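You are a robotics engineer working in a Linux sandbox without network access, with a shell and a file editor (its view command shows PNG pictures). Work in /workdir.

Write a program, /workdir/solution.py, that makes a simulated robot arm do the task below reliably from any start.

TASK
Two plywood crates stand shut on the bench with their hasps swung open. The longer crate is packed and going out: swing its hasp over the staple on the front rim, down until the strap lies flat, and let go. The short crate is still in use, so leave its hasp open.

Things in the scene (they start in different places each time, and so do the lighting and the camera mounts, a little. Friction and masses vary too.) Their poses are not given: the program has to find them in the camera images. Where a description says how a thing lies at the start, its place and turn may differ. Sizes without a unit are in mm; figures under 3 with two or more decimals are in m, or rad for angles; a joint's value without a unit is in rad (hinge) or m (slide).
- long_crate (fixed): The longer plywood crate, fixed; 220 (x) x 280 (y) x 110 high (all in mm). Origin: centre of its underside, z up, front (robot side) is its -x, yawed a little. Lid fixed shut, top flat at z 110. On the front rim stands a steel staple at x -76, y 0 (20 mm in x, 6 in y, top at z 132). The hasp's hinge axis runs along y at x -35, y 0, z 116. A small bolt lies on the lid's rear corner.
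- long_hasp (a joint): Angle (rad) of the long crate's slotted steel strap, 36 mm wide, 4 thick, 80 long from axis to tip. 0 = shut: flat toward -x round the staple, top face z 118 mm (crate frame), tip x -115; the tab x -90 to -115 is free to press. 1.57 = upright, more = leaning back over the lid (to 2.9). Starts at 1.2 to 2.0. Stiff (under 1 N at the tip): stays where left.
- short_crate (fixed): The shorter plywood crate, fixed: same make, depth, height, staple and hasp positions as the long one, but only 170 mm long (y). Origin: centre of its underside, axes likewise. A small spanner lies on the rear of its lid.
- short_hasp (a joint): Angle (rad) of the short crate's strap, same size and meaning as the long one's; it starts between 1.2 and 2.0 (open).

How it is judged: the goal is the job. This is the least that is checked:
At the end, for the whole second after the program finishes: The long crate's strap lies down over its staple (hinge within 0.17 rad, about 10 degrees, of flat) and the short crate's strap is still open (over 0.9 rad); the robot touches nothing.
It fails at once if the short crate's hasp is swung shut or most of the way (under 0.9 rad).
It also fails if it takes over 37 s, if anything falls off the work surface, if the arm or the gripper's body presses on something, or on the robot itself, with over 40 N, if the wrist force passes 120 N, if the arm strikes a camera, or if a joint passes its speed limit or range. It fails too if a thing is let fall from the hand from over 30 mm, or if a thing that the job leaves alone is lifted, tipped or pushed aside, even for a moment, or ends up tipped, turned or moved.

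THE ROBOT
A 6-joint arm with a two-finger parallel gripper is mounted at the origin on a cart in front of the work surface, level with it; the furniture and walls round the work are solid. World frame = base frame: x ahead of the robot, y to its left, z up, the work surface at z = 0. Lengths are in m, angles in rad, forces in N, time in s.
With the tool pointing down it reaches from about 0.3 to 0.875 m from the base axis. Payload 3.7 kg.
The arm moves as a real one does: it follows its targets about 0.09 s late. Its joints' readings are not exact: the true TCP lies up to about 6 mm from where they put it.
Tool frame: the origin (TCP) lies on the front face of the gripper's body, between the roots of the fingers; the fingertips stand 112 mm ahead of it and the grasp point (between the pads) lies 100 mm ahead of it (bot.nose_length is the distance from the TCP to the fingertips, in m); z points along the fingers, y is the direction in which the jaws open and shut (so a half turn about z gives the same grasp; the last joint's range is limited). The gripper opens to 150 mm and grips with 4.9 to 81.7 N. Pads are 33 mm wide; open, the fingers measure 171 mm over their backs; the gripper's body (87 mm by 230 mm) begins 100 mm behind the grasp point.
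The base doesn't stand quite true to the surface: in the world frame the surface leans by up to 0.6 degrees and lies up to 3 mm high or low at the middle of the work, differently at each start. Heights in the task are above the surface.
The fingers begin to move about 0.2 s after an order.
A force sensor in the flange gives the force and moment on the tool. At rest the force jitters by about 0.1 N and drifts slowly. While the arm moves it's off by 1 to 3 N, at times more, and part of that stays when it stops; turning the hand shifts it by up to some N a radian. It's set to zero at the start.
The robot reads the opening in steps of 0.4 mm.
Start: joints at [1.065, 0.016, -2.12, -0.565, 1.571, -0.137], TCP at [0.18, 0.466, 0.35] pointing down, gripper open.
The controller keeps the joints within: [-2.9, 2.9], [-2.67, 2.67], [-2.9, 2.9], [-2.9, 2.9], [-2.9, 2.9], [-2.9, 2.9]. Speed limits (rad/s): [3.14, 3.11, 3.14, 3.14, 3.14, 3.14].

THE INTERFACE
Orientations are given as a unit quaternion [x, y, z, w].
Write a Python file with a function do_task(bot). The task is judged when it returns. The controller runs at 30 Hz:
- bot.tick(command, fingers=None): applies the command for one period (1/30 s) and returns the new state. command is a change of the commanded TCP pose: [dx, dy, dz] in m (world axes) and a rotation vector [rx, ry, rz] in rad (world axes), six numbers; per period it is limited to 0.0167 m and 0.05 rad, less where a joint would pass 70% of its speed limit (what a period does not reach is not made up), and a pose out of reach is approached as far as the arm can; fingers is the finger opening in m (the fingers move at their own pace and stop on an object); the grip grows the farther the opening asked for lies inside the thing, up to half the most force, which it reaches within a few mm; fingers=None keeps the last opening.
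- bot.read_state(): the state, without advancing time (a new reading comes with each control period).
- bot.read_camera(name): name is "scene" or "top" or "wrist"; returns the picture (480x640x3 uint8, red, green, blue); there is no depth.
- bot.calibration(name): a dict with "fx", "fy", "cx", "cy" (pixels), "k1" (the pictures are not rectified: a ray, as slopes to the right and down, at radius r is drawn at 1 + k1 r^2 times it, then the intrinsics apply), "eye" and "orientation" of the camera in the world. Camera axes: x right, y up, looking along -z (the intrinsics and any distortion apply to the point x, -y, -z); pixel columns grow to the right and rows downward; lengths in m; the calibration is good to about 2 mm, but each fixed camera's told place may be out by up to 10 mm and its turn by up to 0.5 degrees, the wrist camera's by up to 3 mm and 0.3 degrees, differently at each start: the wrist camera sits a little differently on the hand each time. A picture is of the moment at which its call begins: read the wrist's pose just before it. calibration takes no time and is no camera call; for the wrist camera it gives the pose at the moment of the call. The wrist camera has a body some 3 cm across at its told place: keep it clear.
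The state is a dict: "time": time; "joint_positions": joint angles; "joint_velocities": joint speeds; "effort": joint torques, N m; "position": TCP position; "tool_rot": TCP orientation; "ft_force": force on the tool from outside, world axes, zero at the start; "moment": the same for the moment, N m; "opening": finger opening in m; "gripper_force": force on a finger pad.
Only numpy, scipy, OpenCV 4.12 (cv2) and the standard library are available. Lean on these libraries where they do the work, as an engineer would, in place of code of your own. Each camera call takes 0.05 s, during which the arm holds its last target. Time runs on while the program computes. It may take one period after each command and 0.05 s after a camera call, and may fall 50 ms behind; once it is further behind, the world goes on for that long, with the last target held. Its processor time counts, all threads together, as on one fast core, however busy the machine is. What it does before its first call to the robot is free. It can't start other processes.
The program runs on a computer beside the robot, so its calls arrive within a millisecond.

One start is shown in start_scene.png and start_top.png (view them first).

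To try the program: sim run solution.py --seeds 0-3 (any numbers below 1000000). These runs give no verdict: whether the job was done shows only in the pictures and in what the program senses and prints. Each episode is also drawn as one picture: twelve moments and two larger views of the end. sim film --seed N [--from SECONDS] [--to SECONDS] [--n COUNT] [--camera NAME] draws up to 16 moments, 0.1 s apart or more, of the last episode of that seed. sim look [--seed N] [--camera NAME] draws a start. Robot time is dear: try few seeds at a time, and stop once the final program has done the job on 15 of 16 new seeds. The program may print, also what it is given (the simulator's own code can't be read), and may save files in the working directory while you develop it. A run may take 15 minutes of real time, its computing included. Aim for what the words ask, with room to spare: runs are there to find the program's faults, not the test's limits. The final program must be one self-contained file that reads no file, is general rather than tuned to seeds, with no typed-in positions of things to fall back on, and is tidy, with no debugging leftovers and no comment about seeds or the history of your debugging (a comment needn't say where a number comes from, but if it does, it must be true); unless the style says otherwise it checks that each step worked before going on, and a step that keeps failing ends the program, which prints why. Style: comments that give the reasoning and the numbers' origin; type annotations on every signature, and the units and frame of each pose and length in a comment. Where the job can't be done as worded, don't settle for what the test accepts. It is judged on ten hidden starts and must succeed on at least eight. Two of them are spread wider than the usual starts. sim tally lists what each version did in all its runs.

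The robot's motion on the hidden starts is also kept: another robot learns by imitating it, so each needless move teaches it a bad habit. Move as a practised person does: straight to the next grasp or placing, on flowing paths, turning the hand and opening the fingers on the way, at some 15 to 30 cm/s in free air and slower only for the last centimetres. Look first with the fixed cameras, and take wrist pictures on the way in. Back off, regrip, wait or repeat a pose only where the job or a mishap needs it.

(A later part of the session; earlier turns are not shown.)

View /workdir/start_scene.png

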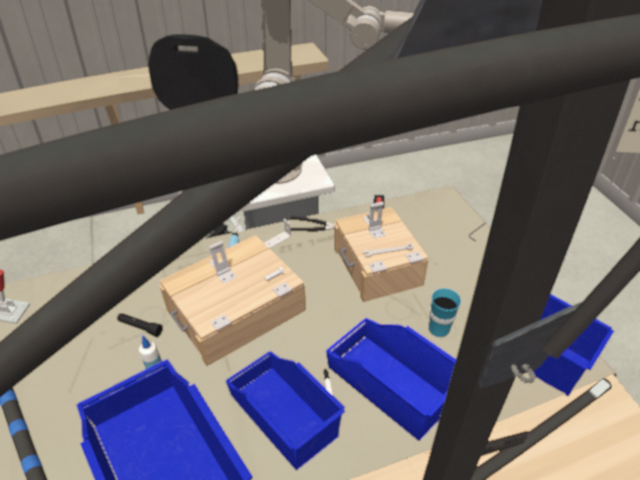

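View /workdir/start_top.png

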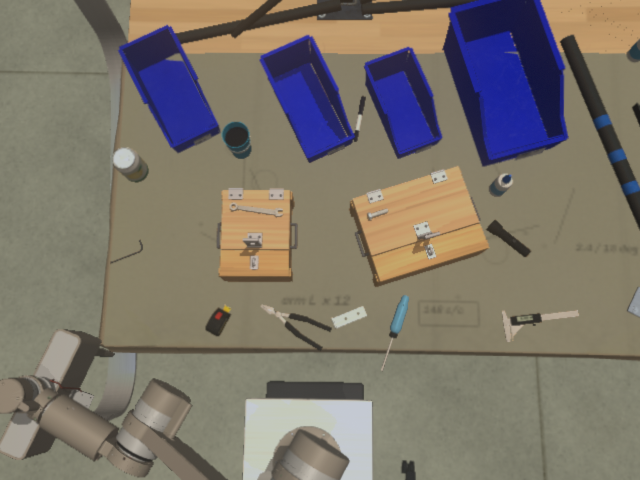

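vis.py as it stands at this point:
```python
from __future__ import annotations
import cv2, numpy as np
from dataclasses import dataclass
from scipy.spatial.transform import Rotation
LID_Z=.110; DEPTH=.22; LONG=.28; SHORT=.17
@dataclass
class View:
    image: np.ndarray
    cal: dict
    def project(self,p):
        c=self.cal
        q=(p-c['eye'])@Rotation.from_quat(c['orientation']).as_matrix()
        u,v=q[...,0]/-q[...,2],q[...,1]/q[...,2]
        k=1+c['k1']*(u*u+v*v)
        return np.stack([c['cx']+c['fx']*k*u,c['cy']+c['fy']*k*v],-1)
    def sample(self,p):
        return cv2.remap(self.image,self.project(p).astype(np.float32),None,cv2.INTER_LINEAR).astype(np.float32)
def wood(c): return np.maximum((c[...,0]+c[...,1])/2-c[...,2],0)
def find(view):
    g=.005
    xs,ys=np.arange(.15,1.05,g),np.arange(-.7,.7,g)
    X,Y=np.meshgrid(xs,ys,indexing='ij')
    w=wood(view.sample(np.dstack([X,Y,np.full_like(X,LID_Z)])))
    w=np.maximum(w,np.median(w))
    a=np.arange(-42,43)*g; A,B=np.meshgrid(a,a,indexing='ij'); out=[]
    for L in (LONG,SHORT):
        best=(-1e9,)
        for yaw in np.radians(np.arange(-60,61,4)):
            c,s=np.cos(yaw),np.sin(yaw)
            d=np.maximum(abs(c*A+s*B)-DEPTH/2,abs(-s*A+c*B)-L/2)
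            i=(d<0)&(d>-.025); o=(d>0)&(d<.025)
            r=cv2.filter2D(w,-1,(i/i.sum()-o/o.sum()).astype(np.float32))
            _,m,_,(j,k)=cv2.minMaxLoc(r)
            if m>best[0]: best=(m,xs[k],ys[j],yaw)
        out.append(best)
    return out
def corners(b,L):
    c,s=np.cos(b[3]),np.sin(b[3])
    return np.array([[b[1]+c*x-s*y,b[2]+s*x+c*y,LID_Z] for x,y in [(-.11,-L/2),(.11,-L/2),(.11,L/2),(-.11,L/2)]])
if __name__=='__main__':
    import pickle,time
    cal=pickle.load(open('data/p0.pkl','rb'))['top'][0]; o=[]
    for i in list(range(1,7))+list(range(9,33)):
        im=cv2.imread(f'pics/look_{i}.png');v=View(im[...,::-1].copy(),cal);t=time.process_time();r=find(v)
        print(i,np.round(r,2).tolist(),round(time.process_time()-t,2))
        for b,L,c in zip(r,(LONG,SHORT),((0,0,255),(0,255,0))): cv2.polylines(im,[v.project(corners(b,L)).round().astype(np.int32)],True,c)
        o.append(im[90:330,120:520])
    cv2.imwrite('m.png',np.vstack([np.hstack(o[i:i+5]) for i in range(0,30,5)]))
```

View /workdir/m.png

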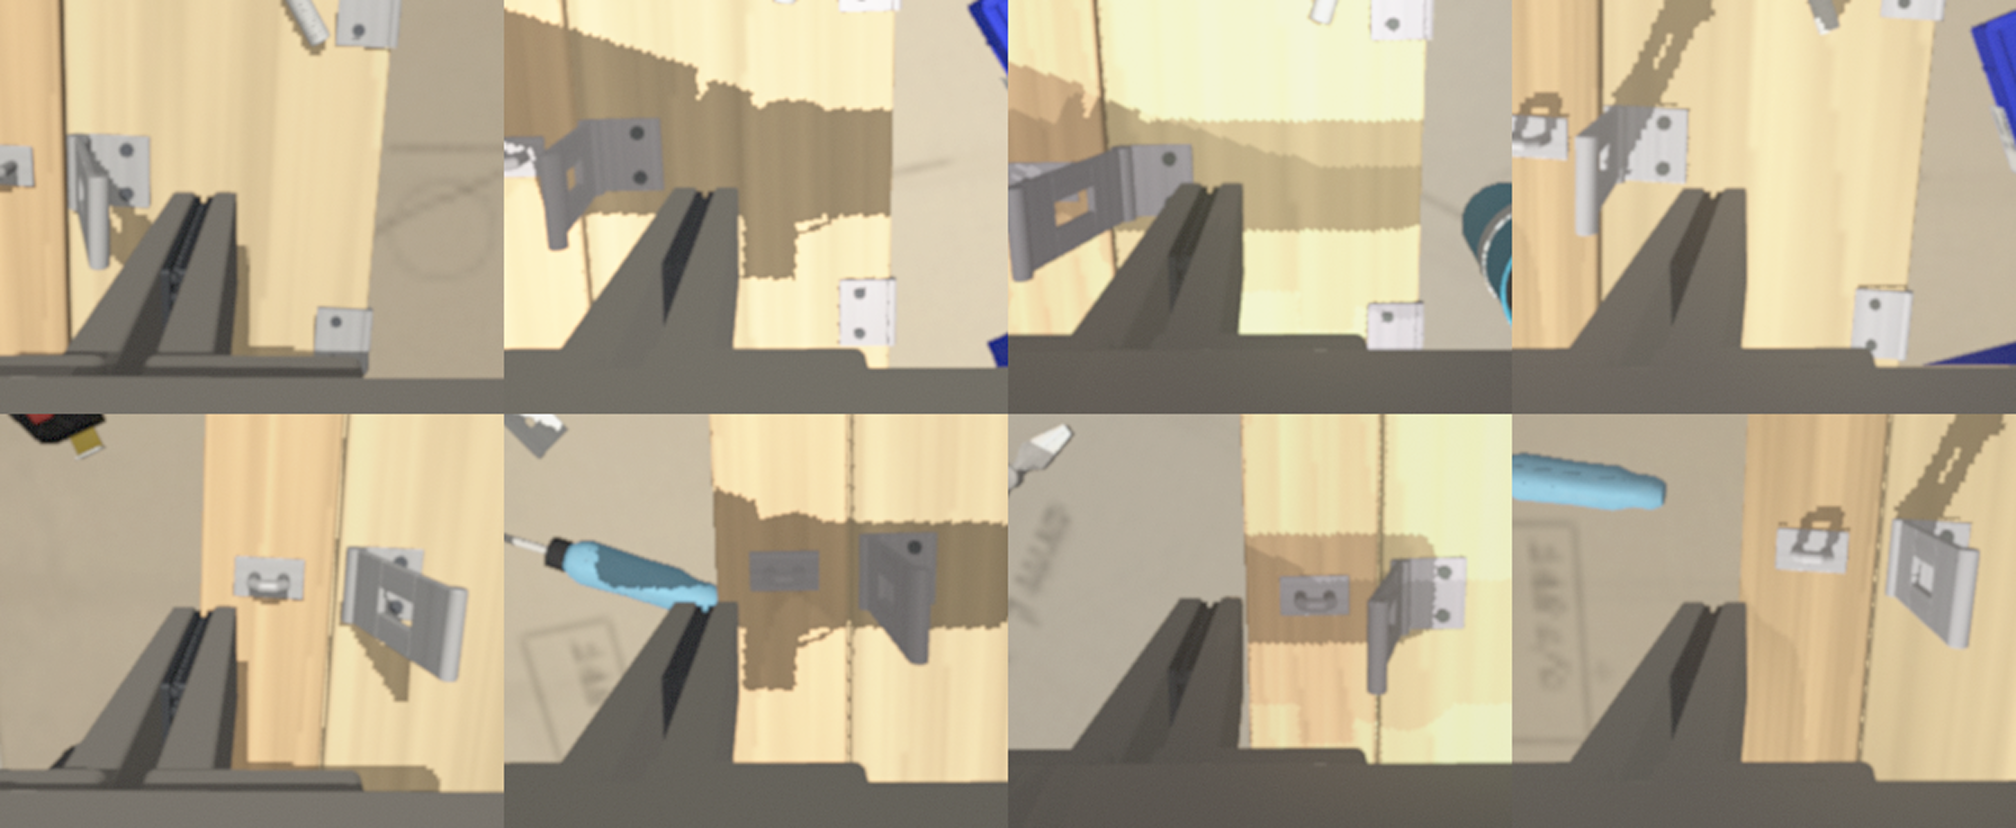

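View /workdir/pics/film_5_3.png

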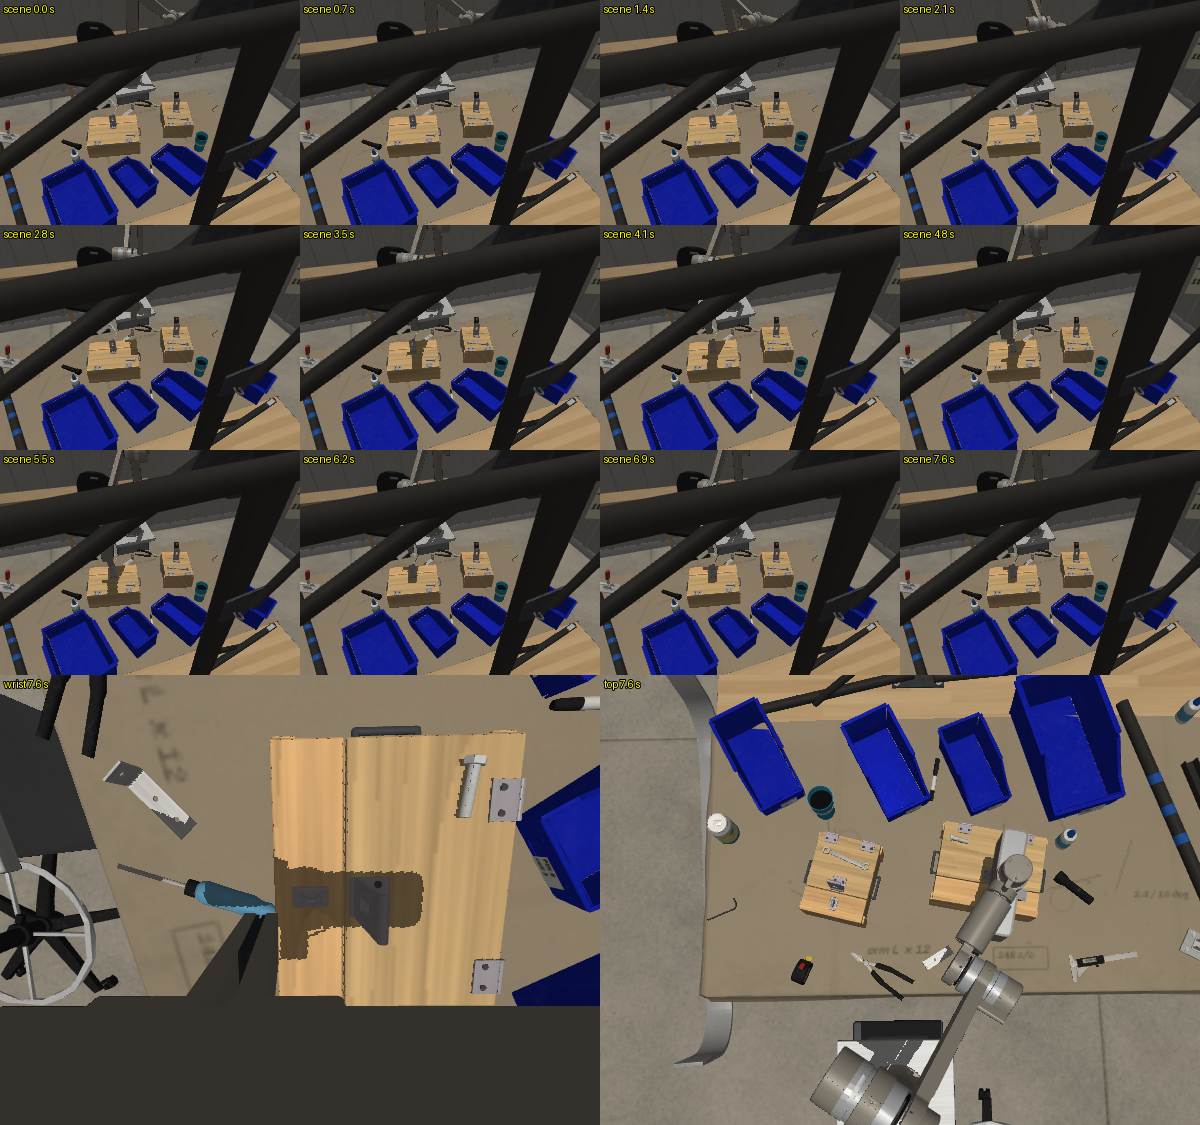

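```bash
cd /workdir; cat > solution.py <<'E'
"""Shut the hasp of the longer crate and leave the short crate alone.

The top camera finds the long lid and the lean of its strap; a wrist picture on the way in
corrects the lid's pose. The shut fingers dip behind the strap, draw it forward and down in one
stroke, and press its tab until the force sensor feels it seat.

Units are m, rad, N and s. "World" is the robot's base frame. "Crate" is the long crate's frame:
origin at the centre of its underside, z up, front toward -x. Paths are those of the middle of
the fingertips.
"""
from __future__ import annotations

from dataclasses import dataclass
from typing import Any

import cv2
import numpy as np
from scipy.interpolate import BSpline
from scipy.ndimage import gaussian_filter1d
from scipy.optimize import least_squares
from scipy.spatial.transform import Rotation

# Crate and hasp, from the task's description (m, crate frame).
LID_HALF_X, LID_HALF_Y, LID_Z = 0.110, 0.140, 0.110
HINGE_X, HINGE_Z = -0.035, 0.116
STRAP_LENGTH, STRAP_HALF_WIDTH = 0.080, 0.018
SHUT_Z = 0.118  # top face of the shut strap
# Steel plates under the hinge and the staple, measured in wrist pictures and padded a little:
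# (x from, x to, half width), m, crate frame.
PLATES = ((-0.042, -0.003, 0.021), (-0.095, -0.057, 0.013))

# The stroke (m, crate frame).
FINGER_HALF = 0.0105  # half thickness of the shut fingers: (171 - 150) mm / 2
TRAVEL_Z = 0.240      # over 40 mm above the tip of an upright strap (z 196 mm) on either crate
ENTRY_GAP = 0.016     # air behind the strap on the way down: 6 mm arm + 3 mm camera + lean error
PUSH_Z = 0.168        # 20 mm below the tip of a strap that leans back to 2.0 rad
PRESS_X = -0.107      # fingers 10 mm clear of the staple (x -86 mm) and 18 mm onto the tab
PRESS_FROM_Z = 0.130  # slow from here: 12 mm covers the height errors of the arm and the fit
SEAT_TOLERANCE = 0.009  # below the 14 mm by which the staple stands above the shut strap

PERIOD = 1 / 30  # s
FREE_SPEED, PUSH_SPEED, PRESS_SPEED = 0.27, 0.12, 0.02  # m/s
ACCELERATION = 0.6  # m/s^2, along the path and across it
SEAT_FORCE = 5.0    # N: above the strap's friction (1 N) plus the sensor's error in motion (3 N)
BUMP_FORCE = 15.0   # N: far more than swinging the strap takes
ATTEMPTS = 3


class StepFailed(Exception):
    """A step did not work; the message says why."""


# ---------------------------------------------------------------- seeing

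@dataclass(frozen=True)
class Crate:
    """Pose of the long crate: origin (m, world) and yaw about world z (rad)."""
    origin: np.ndarray
    yaw: float

    def to_world(self, points: np.ndarray) -> np.ndarray:
        """Points (..., 3) in m, from the crate frame to the world."""
        return points @ Rotation.from_euler("z", self.yaw).as_matrix().T + self.origin

    def from_world(self, points: np.ndarray) -> np.ndarray:
        """Points (..., 3) in m, from the world to the crate frame."""
        return (points - self.origin) @ Rotation.from_euler("z", self.yaw).as_matrix()

    def hand_rotation(self) -> Rotation:
        """Tool orientation (world) for the stroke: pointing down, the pads' 33 mm width along
        the strap's width. Of the two such turns, this is the one near the start pose."""
        return Rotation.from_euler("xz", [np.pi, self.yaw + np.pi / 2])


@dataclass(frozen=True)
class View:
    """A picture, its calibration, and a mask that is 1 where the hand does not hide the scene."""
    image: np.ndarray
    calibration: dict[str, Any]
    clear: np.ndarray

    def project(self, points: np.ndarray) -> np.ndarray:
        """Pixels (..., 2) of points (..., 3) in m, world."""
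        c = self.calibration
        local = (points - c["eye"]) @ Rotation.from_quat(c["orientation"]).as_matrix()
        right, down = local[..., 0] / -local[..., 2], local[..., 1] / local[..., 2]
        stretch = 1 + c["k1"] * (right ** 2 + down ** 2)
        return np.stack([c["cx"] + c["fx"] * stretch * right,
                         c["cy"] + c["fy"] * stretch * down], axis=-1).astype(np.float32)

    def sample(self, points: np.ndarray) -> tuple[np.ndarray, np.ndarray]:
        """Colour and visibility of a grid of points (rows, columns, 3) in m, world."""
        pixels = self.project(points)
        colour = cv2.remap(self.image, pixels, None, cv2.INTER_LINEAR).astype(np.float32)
        return colour, cv2.remap(self.clear, pixels, None, cv2.INTER_NEAREST) > 0


def clear_mask(camera: str) -> np.ndarray:
    """The pixels that show the scene. The wrist camera sees the gripper's body and the shut
    fingers; their outline was read off its pictures and padded for the play of its mount."""
    mask = np.ones((480, 640), np.uint8)
    if camera == "wrist":
        hand = [(0, 332), (198, 332), (256, 242), (313, 242), (313, 332), (640, 332),
                (640, 480), (0, 480)]
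        cv2.fillPoly(mask, [np.array(hand, np.int32)], 0)
    return mask


def take_view(bot: Any, camera: str) -> View:
    """Take a picture. The calibration is read first, as the picture is of the call's start."""
    calibration = bot.calibration(camera)
    return View(bot.read_camera(camera), calibration, clear_mask(camera))


def yellowness(colour: np.ndarray) -> np.ndarray:
    """Red and green over blue: high on plywood, about half that on the mat, nil on steel."""
    return np.maximum((colour[..., 0] + colour[..., 1]) / 2 - colour[..., 2], 0)


def lid_grid(xs: np.ndarray, ys: np.ndarray) -> np.ndarray:
    """Points (len(xs), len(ys), 3) at lid height, in m, in the frame of xs and ys."""
    x, y = np.meshgrid(xs, ys, indexing="ij")
    return np.dstack([x, y, np.full_like(x, LID_Z)])


def fit_lid(view: View, guess: Crate, sides_needed: int) -> Crate | None:
    """Fit the long lid's outline to the picture, starting within 30 mm and 4 degrees of it.
    Returns None unless that many of its sides are found where the fit puts them."""
    # Stations round the outline (m, crate frame), with their outward normals. Those on the ends
    # avoid the corner battens and the handles, whose edges lie beside the lid's.
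    along_y = np.linspace(-0.13, 0.13, 40)
    along_x = np.r_[np.linspace(-0.09, -0.05, 8), np.linspace(0.05, 0.09, 8)]
    rows = [(s * LID_HALF_X, y, s, 0, s > 0) for s in (-1, 1) for y in along_y]
    rows += [(x, s * LID_HALF_Y, 0, s, 2 + (s > 0)) for s in (-1, 1) for x in along_x]
    table = np.array(rows)
    stations = np.c_[table[:, :2], np.full(len(table), LID_Z)]
    normals, side = np.c_[table[:, 2:4], np.zeros(len(table))], table[:, 4].astype(int)

    # How sharply the wood colour falls off along each normal, in 1 mm steps. The logarithm
    # makes an edge count the same in shadow as in light.
    step, reach = 0.001, 48
    offsets = np.arange(-reach, reach + 1) * step
    probes = guess.to_world(stations[:, None] + offsets[:, None] * normals[:, None])
    colour, visible = view.sample(probes)
    fall = -gaussian_filter1d(np.log(yellowness(colour) + 20), 1.5, axis=1, order=1)
    visible = cv2.erode(visible.astype(np.uint8), np.ones((1, 9), np.uint8)) > 0
    fall = np.maximum(fall, 0) * visible

    # Vote over shifts and turns, so that no single shadow or bin edge can capture the fit.
    shifts, turns = np.arange(-0.03, 0.031, 0.002), np.radians(np.arange(-4, 5))
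    moves = np.stack(np.meshgrid(shifts, shifts, turns), axis=-1).reshape(-1, 3)
    leverage = np.c_[normals[:, :2], np.cross(stations, normals)[:, 2]]
    columns = np.rint(moves @ leverage.T / step).astype(int) + reach
    index = np.arange(len(stations))
    votes = gaussian_filter1d(np.minimum(fall, 0.08), 2.5, axis=1)  # capped at a plain lid edge
    best = votes[index, columns].sum(axis=1).argmax()

    near = np.abs(np.arange(len(offsets)) - columns[best][:, None]) <= 6
    peak = (fall * near).argmax(axis=1)
    in_sight = visible[index, columns[best]]
    found = in_sight & (fall[index, peak] > 0.02)
    eye = view.calibration["eye"]
    rays = probes[index, peak] - eye

    def misfit(pose: np.ndarray) -> np.ndarray:
        """Distance (m) of each edge point from the outline for pose = (x, y, z, yaw), world."""
        hits = eye + rays * ((pose[2] + LID_Z - eye[2]) / rays[:, 2:])
        return ((Crate(pose[:3], pose[3]).from_world(hits) - stations) * normals).sum(axis=1)

    # The lid's apparent size gives its height; a weak pull keeps that near the bench's.
    start = np.r_[guess.to_world(np.r_[moves[best, :2], 0]), guess.yaw + moves[best, 2]]
    pose = least_squares(lambda p: np.r_[misfit(p)[found], 0.2 * p[2]], start,
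                         loss="soft_l1", f_scale=0.001, max_nfev=15).x
    agree = np.bincount(side, found & (np.abs(misfit(pose)) < 0.003), 4)
    if np.sum(agree >= np.maximum(6, 0.4 * np.bincount(side, in_sight, 4))) < sides_needed:
        return None
    return Crate(pose[:3], pose[3])


def find_long_crate(view: View) -> Crate | None:
    """Search the top picture for a wooden rectangle the size of the long lid. All four sides
    must fit, which the short lid, 110 mm shorter, cannot do."""
    cell, band = 0.006, 0.025  # m: map resolution; strips compared inside and outside the outline
    xs, ys = np.arange(0.2, 1.05, cell), np.arange(-0.7, 0.7, cell)  # m, world: the arm's reach
    wood = yellowness(view.sample(lid_grid(xs, ys))[0])
    wood = np.maximum(wood, np.median(wood))  # what is duller than the mat is just background
    span = np.arange(-35, 36) * cell
    patch = lid_grid(span, span)
    yaws = np.radians(np.arange(-60, 61, 5))
    scores = []
    for yaw in yaws:
        local = np.abs(Crate(np.zeros(3), yaw).from_world(patch))
        beyond = np.maximum(local[..., 0] - LID_HALF_X, local[..., 1] - LID_HALF_Y)
        inner, outer = (beyond < 0) & (beyond > -band), (beyond > 0) & (beyond < band)
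        scores.append(cv2.filter2D(wood, -1, inner / inner.sum() - outer / outer.sum()))
    score = np.array(scores)
    for _ in range(3):  # the two crates and the bench's wooden strip
        k, i, j = np.unravel_index(score.argmax(), score.shape)
        crate = fit_lid(view, Crate(np.array([xs[i], ys[j], 0.0]), yaws[k]), sides_needed=4)
        if crate is not None:
            return crate
        score[:, np.hypot(xs[:, None] - xs[i], ys - ys[j]) < LID_HALF_X] = -np.inf
    return None


def strap_point(angle: float, radius: float) -> np.ndarray:
    """The point (m, crate frame) on the strap's centre line at a radius (m) from the hinge."""
    return np.array([HINGE_X - radius * np.cos(angle), 0.0, HINGE_Z + radius * np.sin(angle)])


def strap_angle(view: View, crate: Crate) -> float:
    """The hinge angle (rad) whose silhouette best covers the grey steel seen against the lid."""
    cell = 0.001  # m
    xs, ys = np.arange(-LID_HALF_X, 0.08, cell), np.arange(-0.08, 0.08, cell)  # m, crate frame
    grid = lid_grid(xs, ys)
    colour, visible = view.sample(crate.to_world(grid))
    tint = yellowness(colour) / (colour.mean(axis=2) + 1)  # a ratio, so shadows stay wood
    steel = np.clip(1 - 1.6 * tint / np.median(tint[visible]), -1, 1) * visible
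    for x_from, x_to, half_width in PLATES:  # steel at any angle, so no evidence
        steel[np.ix_((xs > x_from) & (xs < x_to), np.abs(ys) < half_width)] = 0

    eye = crate.from_world(view.calibration["eye"])
    angles = np.arange(0, 2.9, 0.04)
    scores = []
    for angle in angles:
        face = 0.0025 * np.array([np.sin(angle), 0, np.cos(angle)])  # half thickness, with blur
        corners = np.array([strap_point(angle, radius) + side * face + [0, y, 0]
                            for radius in (0, STRAP_LENGTH) for side in (-1, 1)
                            for y in (-STRAP_HALF_WIDTH, STRAP_HALF_WIDTH)])
        on_lid = eye + (corners - eye) * ((LID_Z - eye[2]) / (corners[:, 2:] - eye[2]))
        cells = np.rint((on_lid - grid[0, 0])[:, 1::-1] / cell).astype(np.int32)
        outline = cv2.fillConvexPoly(np.zeros(steel.shape, np.uint8), cv2.convexHull(cells), 1)
        scores.append(steel[outline > 0].sum())
    # Against its own plate the strap shows little. Of the angles that fit about equally (to
    # within 20 mm^2), take the widest: entering too far behind it costs only a little travel.
    return float(angles[np.array(scores) > max(scores) - 20].max())


# ---------------------------------------------------------------- moving

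def rounded(corners: list[np.ndarray]) -> np.ndarray:
    """Dense points (m) on a smooth curve that runs along a polygon and cuts its corners."""
    knots = np.r_[0, 0, np.linspace(0, 1, len(corners) - 1), 1, 1]
    return BSpline(knots, np.array(corners), 2)(np.linspace(0, 1, 150 * len(corners)))


def timed(path: np.ndarray, limit: np.ndarray, end_speed: float) -> np.ndarray:
    """One point (m) per control period along a path, from rest to end_speed (m/s), within the
    speed limit at each point (m/s) and ACCELERATION."""
    arc = np.r_[0, np.cumsum(np.linalg.norm(np.diff(path, axis=0), axis=1))]
    bend = np.linalg.norm(np.gradient(np.gradient(path, arc, axis=0), arc, axis=0), axis=1)
    squared = np.minimum(limit ** 2, ACCELERATION / (bend + 1e-6))
    squared[0], squared[-1] = 0, end_speed ** 2
    gain = 2 * ACCELERATION * arc  # v^2 changes by at most 2 a s, forward and backward
    squared = np.minimum.accumulate(squared - gain) + gain
    squared = np.minimum.accumulate((squared + gain)[::-1])[::-1] - gain
    speed = np.sqrt(np.maximum(squared, 0))
    time = np.r_[0, np.cumsum(2 * np.diff(arc) / (speed[1:] + speed[:-1]))]
    ticks = np.linspace(0, time[-1], int(np.ceil(time[-1] / PERIOD)) + 1)[1:]
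    return np.stack([np.interp(ticks, time, axis) for axis in path.T], axis=1)


def ease(share: float) -> float:
    """Rises from 0 to 1 as share does, with no jump in speed at either end."""
    share = min(max(share, 0.0), 1.0)
    return share * share * (3 - 2 * share)


class Hand:
    """Commands the shut fingertips in absolute terms; the controller takes only increments."""

    def __init__(self, bot: Any) -> None:
        self.bot = bot
        self.state = bot.read_state()
        self.rotation = Rotation.from_quat(self.state["tool_rot"])  # commanded, world
        self.target = self.tips()  # commanded fingertips, m, world

    def nose(self, rotation: Rotation) -> np.ndarray:
        """From the TCP to the fingertips (m, world) for a tool orientation (world)."""
        return rotation.apply([0, 0, self.bot.nose_length])

    def tips(self) -> np.ndarray:
        """Measured position of the fingertips (m, world)."""
        return self.state["position"] + self.nose(Rotation.from_quat(self.state["tool_rot"]))

    def force(self) -> np.ndarray:
        """Force on the tool (N, world)."""
        return np.array(self.state["ft_force"])

    def step(self, target: np.ndarray, rotation: Rotation) -> None:
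        """One period toward a fingertip position (m, world) and tool orientation (world)."""
        shift = (target - self.nose(rotation)) - (self.target - self.nose(self.rotation))
        turn = (rotation * self.rotation.inv()).as_rotvec()
        self.state = self.bot.tick(np.r_[shift, turn], 0.0)
        self.target, self.rotation = target, rotation


# ---------------------------------------------------------------- the job

def plan_stroke(start: np.ndarray, angle: float) -> tuple[np.ndarray, np.ndarray]:
    """Timed path from start, down behind a strap at this angle (rad), and forward and down to
    just above the shut tab; also the point where it turns down. All in m, crate frame."""
    tip = strap_point(angle, STRAP_LENGTH)
    # The strap's rearmost part within the fingers' reach: its tip if it leans back, else the
    # part at the height of the push.
    rear_x = max(tip[0], strap_point(angle, PUSH_Z - HINGE_Z)[0])
    entry_x = rear_x + ENTRY_GAP + FINGER_HALF
    # A strap leaning far back is caught lower, but clear of the lid.
    catch_z = np.clip(tip[2] - 0.020, LID_Z + 0.012, PUSH_Z)
    above = np.array([entry_x, 0, TRAVEL_Z])
    level = np.r_[start[:2], TRAVEL_Z]
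    distance = np.linalg.norm(above - level)
    heading = (above - level) / distance
    lead = min(0.09, distance / 3)  # m over which the level flight bends into the descent
    path = rounded([
        start, level + lead / 3 * heading, above - lead * heading, above,
        np.array([entry_x, 0, catch_z]),
        np.array([entry_x - 0.035, 0, catch_z]),
        # Round this corner the strap's tip passes from the fingers' back to their flat end,
        # and the fingers are past the staple before they sink to its height (z 132 mm).
        np.array([PRESS_X, 0, PUSH_Z - 0.003]),
        np.array([PRESS_X, 0, PRESS_FROM_Z])])
    low = path[:, 2] < HINGE_Z + STRAP_LENGTH
    low[:np.argmax(~low)] = False  # rising from a low start is free air too
    return timed(path, np.where(low, PUSH_SPEED, FREE_SPEED), PRESS_SPEED), above


def swing_strap(hand: Hand, guess: Crate, angle: float) -> Crate:
    """Fly to the strap and swing it nearly shut without stopping. Returns the crate's pose as
    the wrist camera saw it on the way."""
    points, above = plan_stroke(guess.from_world(hand.target), angle)
    # Pictures are tried from 80 mm before the turn down, where three sides of the lid have come
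    # into view, until the fingers are about to pass the strap's tip.
    first_look = int(np.argmax(np.linalg.norm(points - above, axis=1) < 0.08))
    last_look = int(np.flatnonzero(points[:, 2] > TRAVEL_Z - 0.025)[-1])
    initial = hand.rotation
    turn = (guess.hand_rotation() * initial.inv()).as_rotvec()
    crate, seen_at = guess, None
    idle_force = hand.force()
    for i, point in enumerate(points):
        if seen_at is None and i >= first_look and (i - first_look) % 5 == 0:
            fit = fit_lid(take_view(hand.bot, "wrist"), guess, sides_needed=3)
            if fit is not None:
                crate, seen_at = fit, i
        if seen_at is None and i >= last_look:
            raise StepFailed("the wrist camera did not find the long crate's lid")
        # The correction (up to some 25 mm) is blended in over 0.5 s.
        share = 0.0 if seen_at is None else ease((i - seen_at + 1) * PERIOD / 0.5)
        target = (1 - share) * guess.to_world(point) + share * crate.to_world(point)
        hand.step(target, Rotation.from_rotvec(turn * ease((i + 1) / last_look)) * initial)
        if i <= last_look:
            idle_force += 0.2 * (hand.force() - idle_force)  # follows the sensor's slow errors
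        if np.linalg.norm(hand.force() - idle_force) > BUMP_FORCE:
            raise StepFailed("the fingers met something firm during the stroke")
    return crate


def press_tab(hand: Hand, crate: Crate) -> None:
    """Sink slowly until the strap seats, and check that it does so at the shut height."""
    idle_force = hand.force()
    while hand.force()[2] - idle_force[2] < SEAT_FORCE:
        if crate.from_world(hand.tips())[2] < SHUT_Z - SEAT_TOLERANCE:
            raise StepFailed("the fingers felt no tab at the shut height")
        hand.step(hand.target - [0, 0, PRESS_SPEED * PERIOD], hand.rotation)
    excess = crate.from_world(hand.tips())[2] - SHUT_Z
    if excess > SEAT_TOLERANCE:
        raise StepFailed(f"the fingers were stopped {1000 * excess:.0f} mm above the shut height")


def lift_off(hand: Hand, rise: float) -> None:
    """Let go by rising straight up (m), which drags nothing along."""
    path = np.linspace(hand.target, hand.target + [0, 0, rise], 100)
    for point in timed(path, np.full(len(path), FREE_SPEED), 0.0):
        hand.step(point, hand.rotation)
    for _ in range(3):  # the arm follows 0.09 s late
        hand.step(hand.target, hand.rotation)


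def do_task(bot: Any) -> None:
    """Shut the long crate's hasp, or print why that could not be done."""
    for _ in range(ATTEMPTS):
        view = take_view(bot, "top")
        crate = find_long_crate(view)
        if crate is not None:
            break
    else:
        print("Giving up: the top camera did not find the long crate.")
        return
    angle = strap_angle(view, crate)

    hand = Hand(bot)
    for _ in range(ATTEMPTS):
        try:
            crate = swing_strap(hand, crate, angle)
            press_tab(hand, crate)
            lift_off(hand, 0.07)
            # Touch has vouched for the height. Sight, which is coarse near flat, shows that it
            # was the strap and not the bare rim that lay under the fingers.
            if strap_angle(take_view(bot, "wrist"), crate) > 0.5:
                raise StepFailed("the strap still stands open after the stroke")
            print("The long crate's hasp is shut.")
            return
        except StepFailed as failure:
            print(f"Attempt failed: {failure}.")
        lift_off(hand, max(TRAVEL_Z - crate.from_world(hand.target)[2], 0.01))
        view = take_view(bot, "wrist")
        crate = fit_lid(view, crate, sides_needed=3) or crate
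        angle = strap_angle(view, crate)
    print(f"Giving up: the hasp was not shut in {ATTEMPTS} attempts.")
E
cat > off.py <<'E'
import pickle,glob,time,cv2,numpy as np,sys
from solution import *
np.set_printoptions(precision=4,suppress=True)
def draw(v,c,a,k=2):
    xs=np.arange(-.13,.13,.001*k/1.5);ys=np.arange(-.16,.16,.001*k/1.5)
    im=v.sample(c.to_world(lid_grid(xs,ys)))[0][...,::-1].astype('uint8').copy()
    eye=c.from_world(v.calibration['eye'])
    def P(p):
        p=np.array(p);p=eye+(p-eye)*((LID_Z-eye[2])/(p[:,2:]-eye[2]));return np.rint((p[:,1::-1]-[ys[0],xs[0]])/(.001*k/1.5)).astype(np.int32)
    cv2.polylines(im,[P([[x,y,.11] for x,y in [(-.11,-.14),(.11,-.14),(.11,.14),(-.11,.14)]])],True,(0,0,255))
    cv2.polylines(im,[P([strap_point(a,r)+[0,y,0] for r,y in [(0,-.018),(.08,-.018),(.08,.018),(0,.018)]])],True,(0,255,0))
    cv2.putText(im,f'{a:.2f}',(5,15),0,.5,(255,255,255));return im
def sheet(o,n,f):
    o=o+[o[0]*0]*(-len(o)%n);cv2.imwrite(f,np.vstack([np.hstack(o[i:i+n]) for i in range(0,len(o),n)]))
if __name__=='__main__':
  o=[]
  for f in sorted(glob.glob('data/w*')):
    d=pickle.load(open(f,'rb'));v=View(d['top'][1],d['top'][0],clear_mask('top'));t=time.process_time();c=find_long_crate(v);a=strap_angle(v,c);print('top',c,a,time.process_time()-t);o.append(draw(v,c,a,1.6))
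    for s,cal,im in d['pics']:
        v=View(im,cal,clear_mask('wrist'));t=time.process_time();w=fit_lid(v,c,3);t=time.process_time()-t
        a=strap_angle(v,w) if w and (np.linalg.norm(s['position'][:2]-w.origin[:2])<.13) else 0
        print('  ',c.from_world(s['position']),w,round(a,2),round(t,3));o.append(draw(v,w or c,a,1.6))
  sheet(o,7,'m.png')
  cal=pickle.load(open('data/p0.pkl','rb'))['top'][0]; o=[]
  for i in list(range(1,7))+list(range(9,33)):
    v=View(cv2.imread(f'pics/look_{i}.png')[...,::-1].copy(),cal,clear_mask('top'));c=find_long_crate(v)
    if c is None: print(i,'none');continue
    o.append(draw(v,c,strap_angle(v,c),1.6))
  sheet(o,6,'m2.png')
E
python3 off.py
```

View /workdir/m.png

View /workdir/m2.png

```text
top Crate(origin=array([0.5533, 0.1991, 0.0099]), yaw=np.float64(-0.05322367985905825)) 1.96 0.18679674599999996
   [-0.1422  0.0912  0.3614] Crate(origin=array([0.5516, 0.1988, 0.0048]), yaw=np.float64(-0.0489738114473242)) 0 0.062
   [-0.0912  0.0593  0.3656] Crate(origin=array([0.552 , 0.1978, 0.004 ]), yaw=np.float64(-0.05071606371979452)) 1.96 0.049
   [-0.0439  0.0297  0.3693] Crate(origin=array([0.5525, 0.1979, 0.0035]), yaw=np.float64(-0.050593955364629586)) 1.96 0.062
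   [0.0018 0.0013 0.3728] Crate(origin=array([0.5525, 0.1982, 0.0026]), yaw=np.float64(-0.047783051484019956)) 2.04 0.061
   [0.0334 0.0028 0.3207] Crate(origin=array([0.5524, 0.1976, 0.0021]), yaw=np.float64(-0.0477974990164256)) 1.96 0.049
   [-0.0998 -0.0044  0.3229] Crate(origin=array([0.5517, 0.1981, 0.0049]), yaw=np.float64(-0.05300861958382223)) 1.92 0.049
top Crate(origin=array([ 0.6019, -0.2719,  0.0036]), yaw=np.float64(-0.1915405731149801)) 1.72 0.30123166
   [-0.2049  0.2391  0.3672] None 0 0.048
   [-0.1311  0.1547  0.3722] Crate(origin=array([ 0.6087, -0.2623,  0.0044]), yaw=np.float64(-0.20434911545912943)) 0 0.047
   [-0.0632  0.0767  0.3759] None 0 0.047
   [0.0023 0.0025 0.3787] Crate(origin=array([ 0.6087, -0.264 ,  0.0018]), yaw=np.float64(-0.18873802962309436)) 1.68 0.048
   [0.0347 0.0019 0.3272] Crate(origin=array([ 0.6085, -0.2638,  0.001 ]), yaw=np.float64(-0.18852527674293268)) 1.68 0.035
   [-0.099   0.0049  0.3289] Crate(origin=array([ 0.6085, -0.2644,  0.0037]), yaw=np.float64(-0.19166543675770473)) 1.68 0.061
top Crate(origin=array([ 0.6085,  0.1594, -0.0048]), yaw=np.float64(0.49163086513295795)) 1.72 0.3324457839999999
   [-0.0885  0.1759  0.3762] None 0 0.063
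   [-0.0581  0.114   0.3805] None 0 0.061
   [-0.0301  0.0567  0.3844] Crate(origin=array([0.6214, 0.163 , 0.0031]), yaw=np.float64(0.5042137008536488)) 1.52 0.077
   [-0.0026  0.0024  0.3875] Crate(origin=array([0.6211, 0.1624, 0.0031]), yaw=np.float64(0.5042634064707383)) 1.28 0.062
   [0.0294 0.0023 0.336 ] Crate(origin=array([0.621 , 0.1623, 0.0024]), yaw=np.float64(0.5051276545378943)) 1.28 0.062
   [-0.1043  0.0032  0.3377] Crate(origin=array([0.621 , 0.1624, 0.0036]), yaw=np.float64(0.505319289887242)) 1.28 0.078
top Crate(origin=array([ 0.6234, -0.2937,  0.0084]), yaw=np.float64(-0.0597263750763834)) 1.72 0.31843869499999977
   [-0.184   0.2694  0.3624] None 0 0.063
   [-0.1197  0.1729  0.3674] Crate(origin=array([ 0.6329, -0.2822,  0.0136]), yaw=np.float64(-0.06393199011205355)) 0 0.05
   [-0.0607  0.0836  0.3712] Crate(origin=array([ 0.6325, -0.2843,  0.0076]), yaw=np.float64(-0.06078332357786712)) 1.72 0.062
   [-0.0037 -0.0015  0.374 ] Crate(origin=array([ 0.6315, -0.2848,  0.006 ]), yaw=np.float64(-0.06350407584551535)) 2.0 0.064
   [0.0287 0.0007 0.3223] Crate(origin=array([ 0.6314, -0.2848,  0.0059]), yaw=np.float64(-0.06388462632232841)) 1.68 0.061
   [-0.1047 -0.007   0.324 ] Crate(origin=array([ 0.6318, -0.2851,  0.0077]), yaw=np.float64(-0.0587119073819756)) 1.72 0.063
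```

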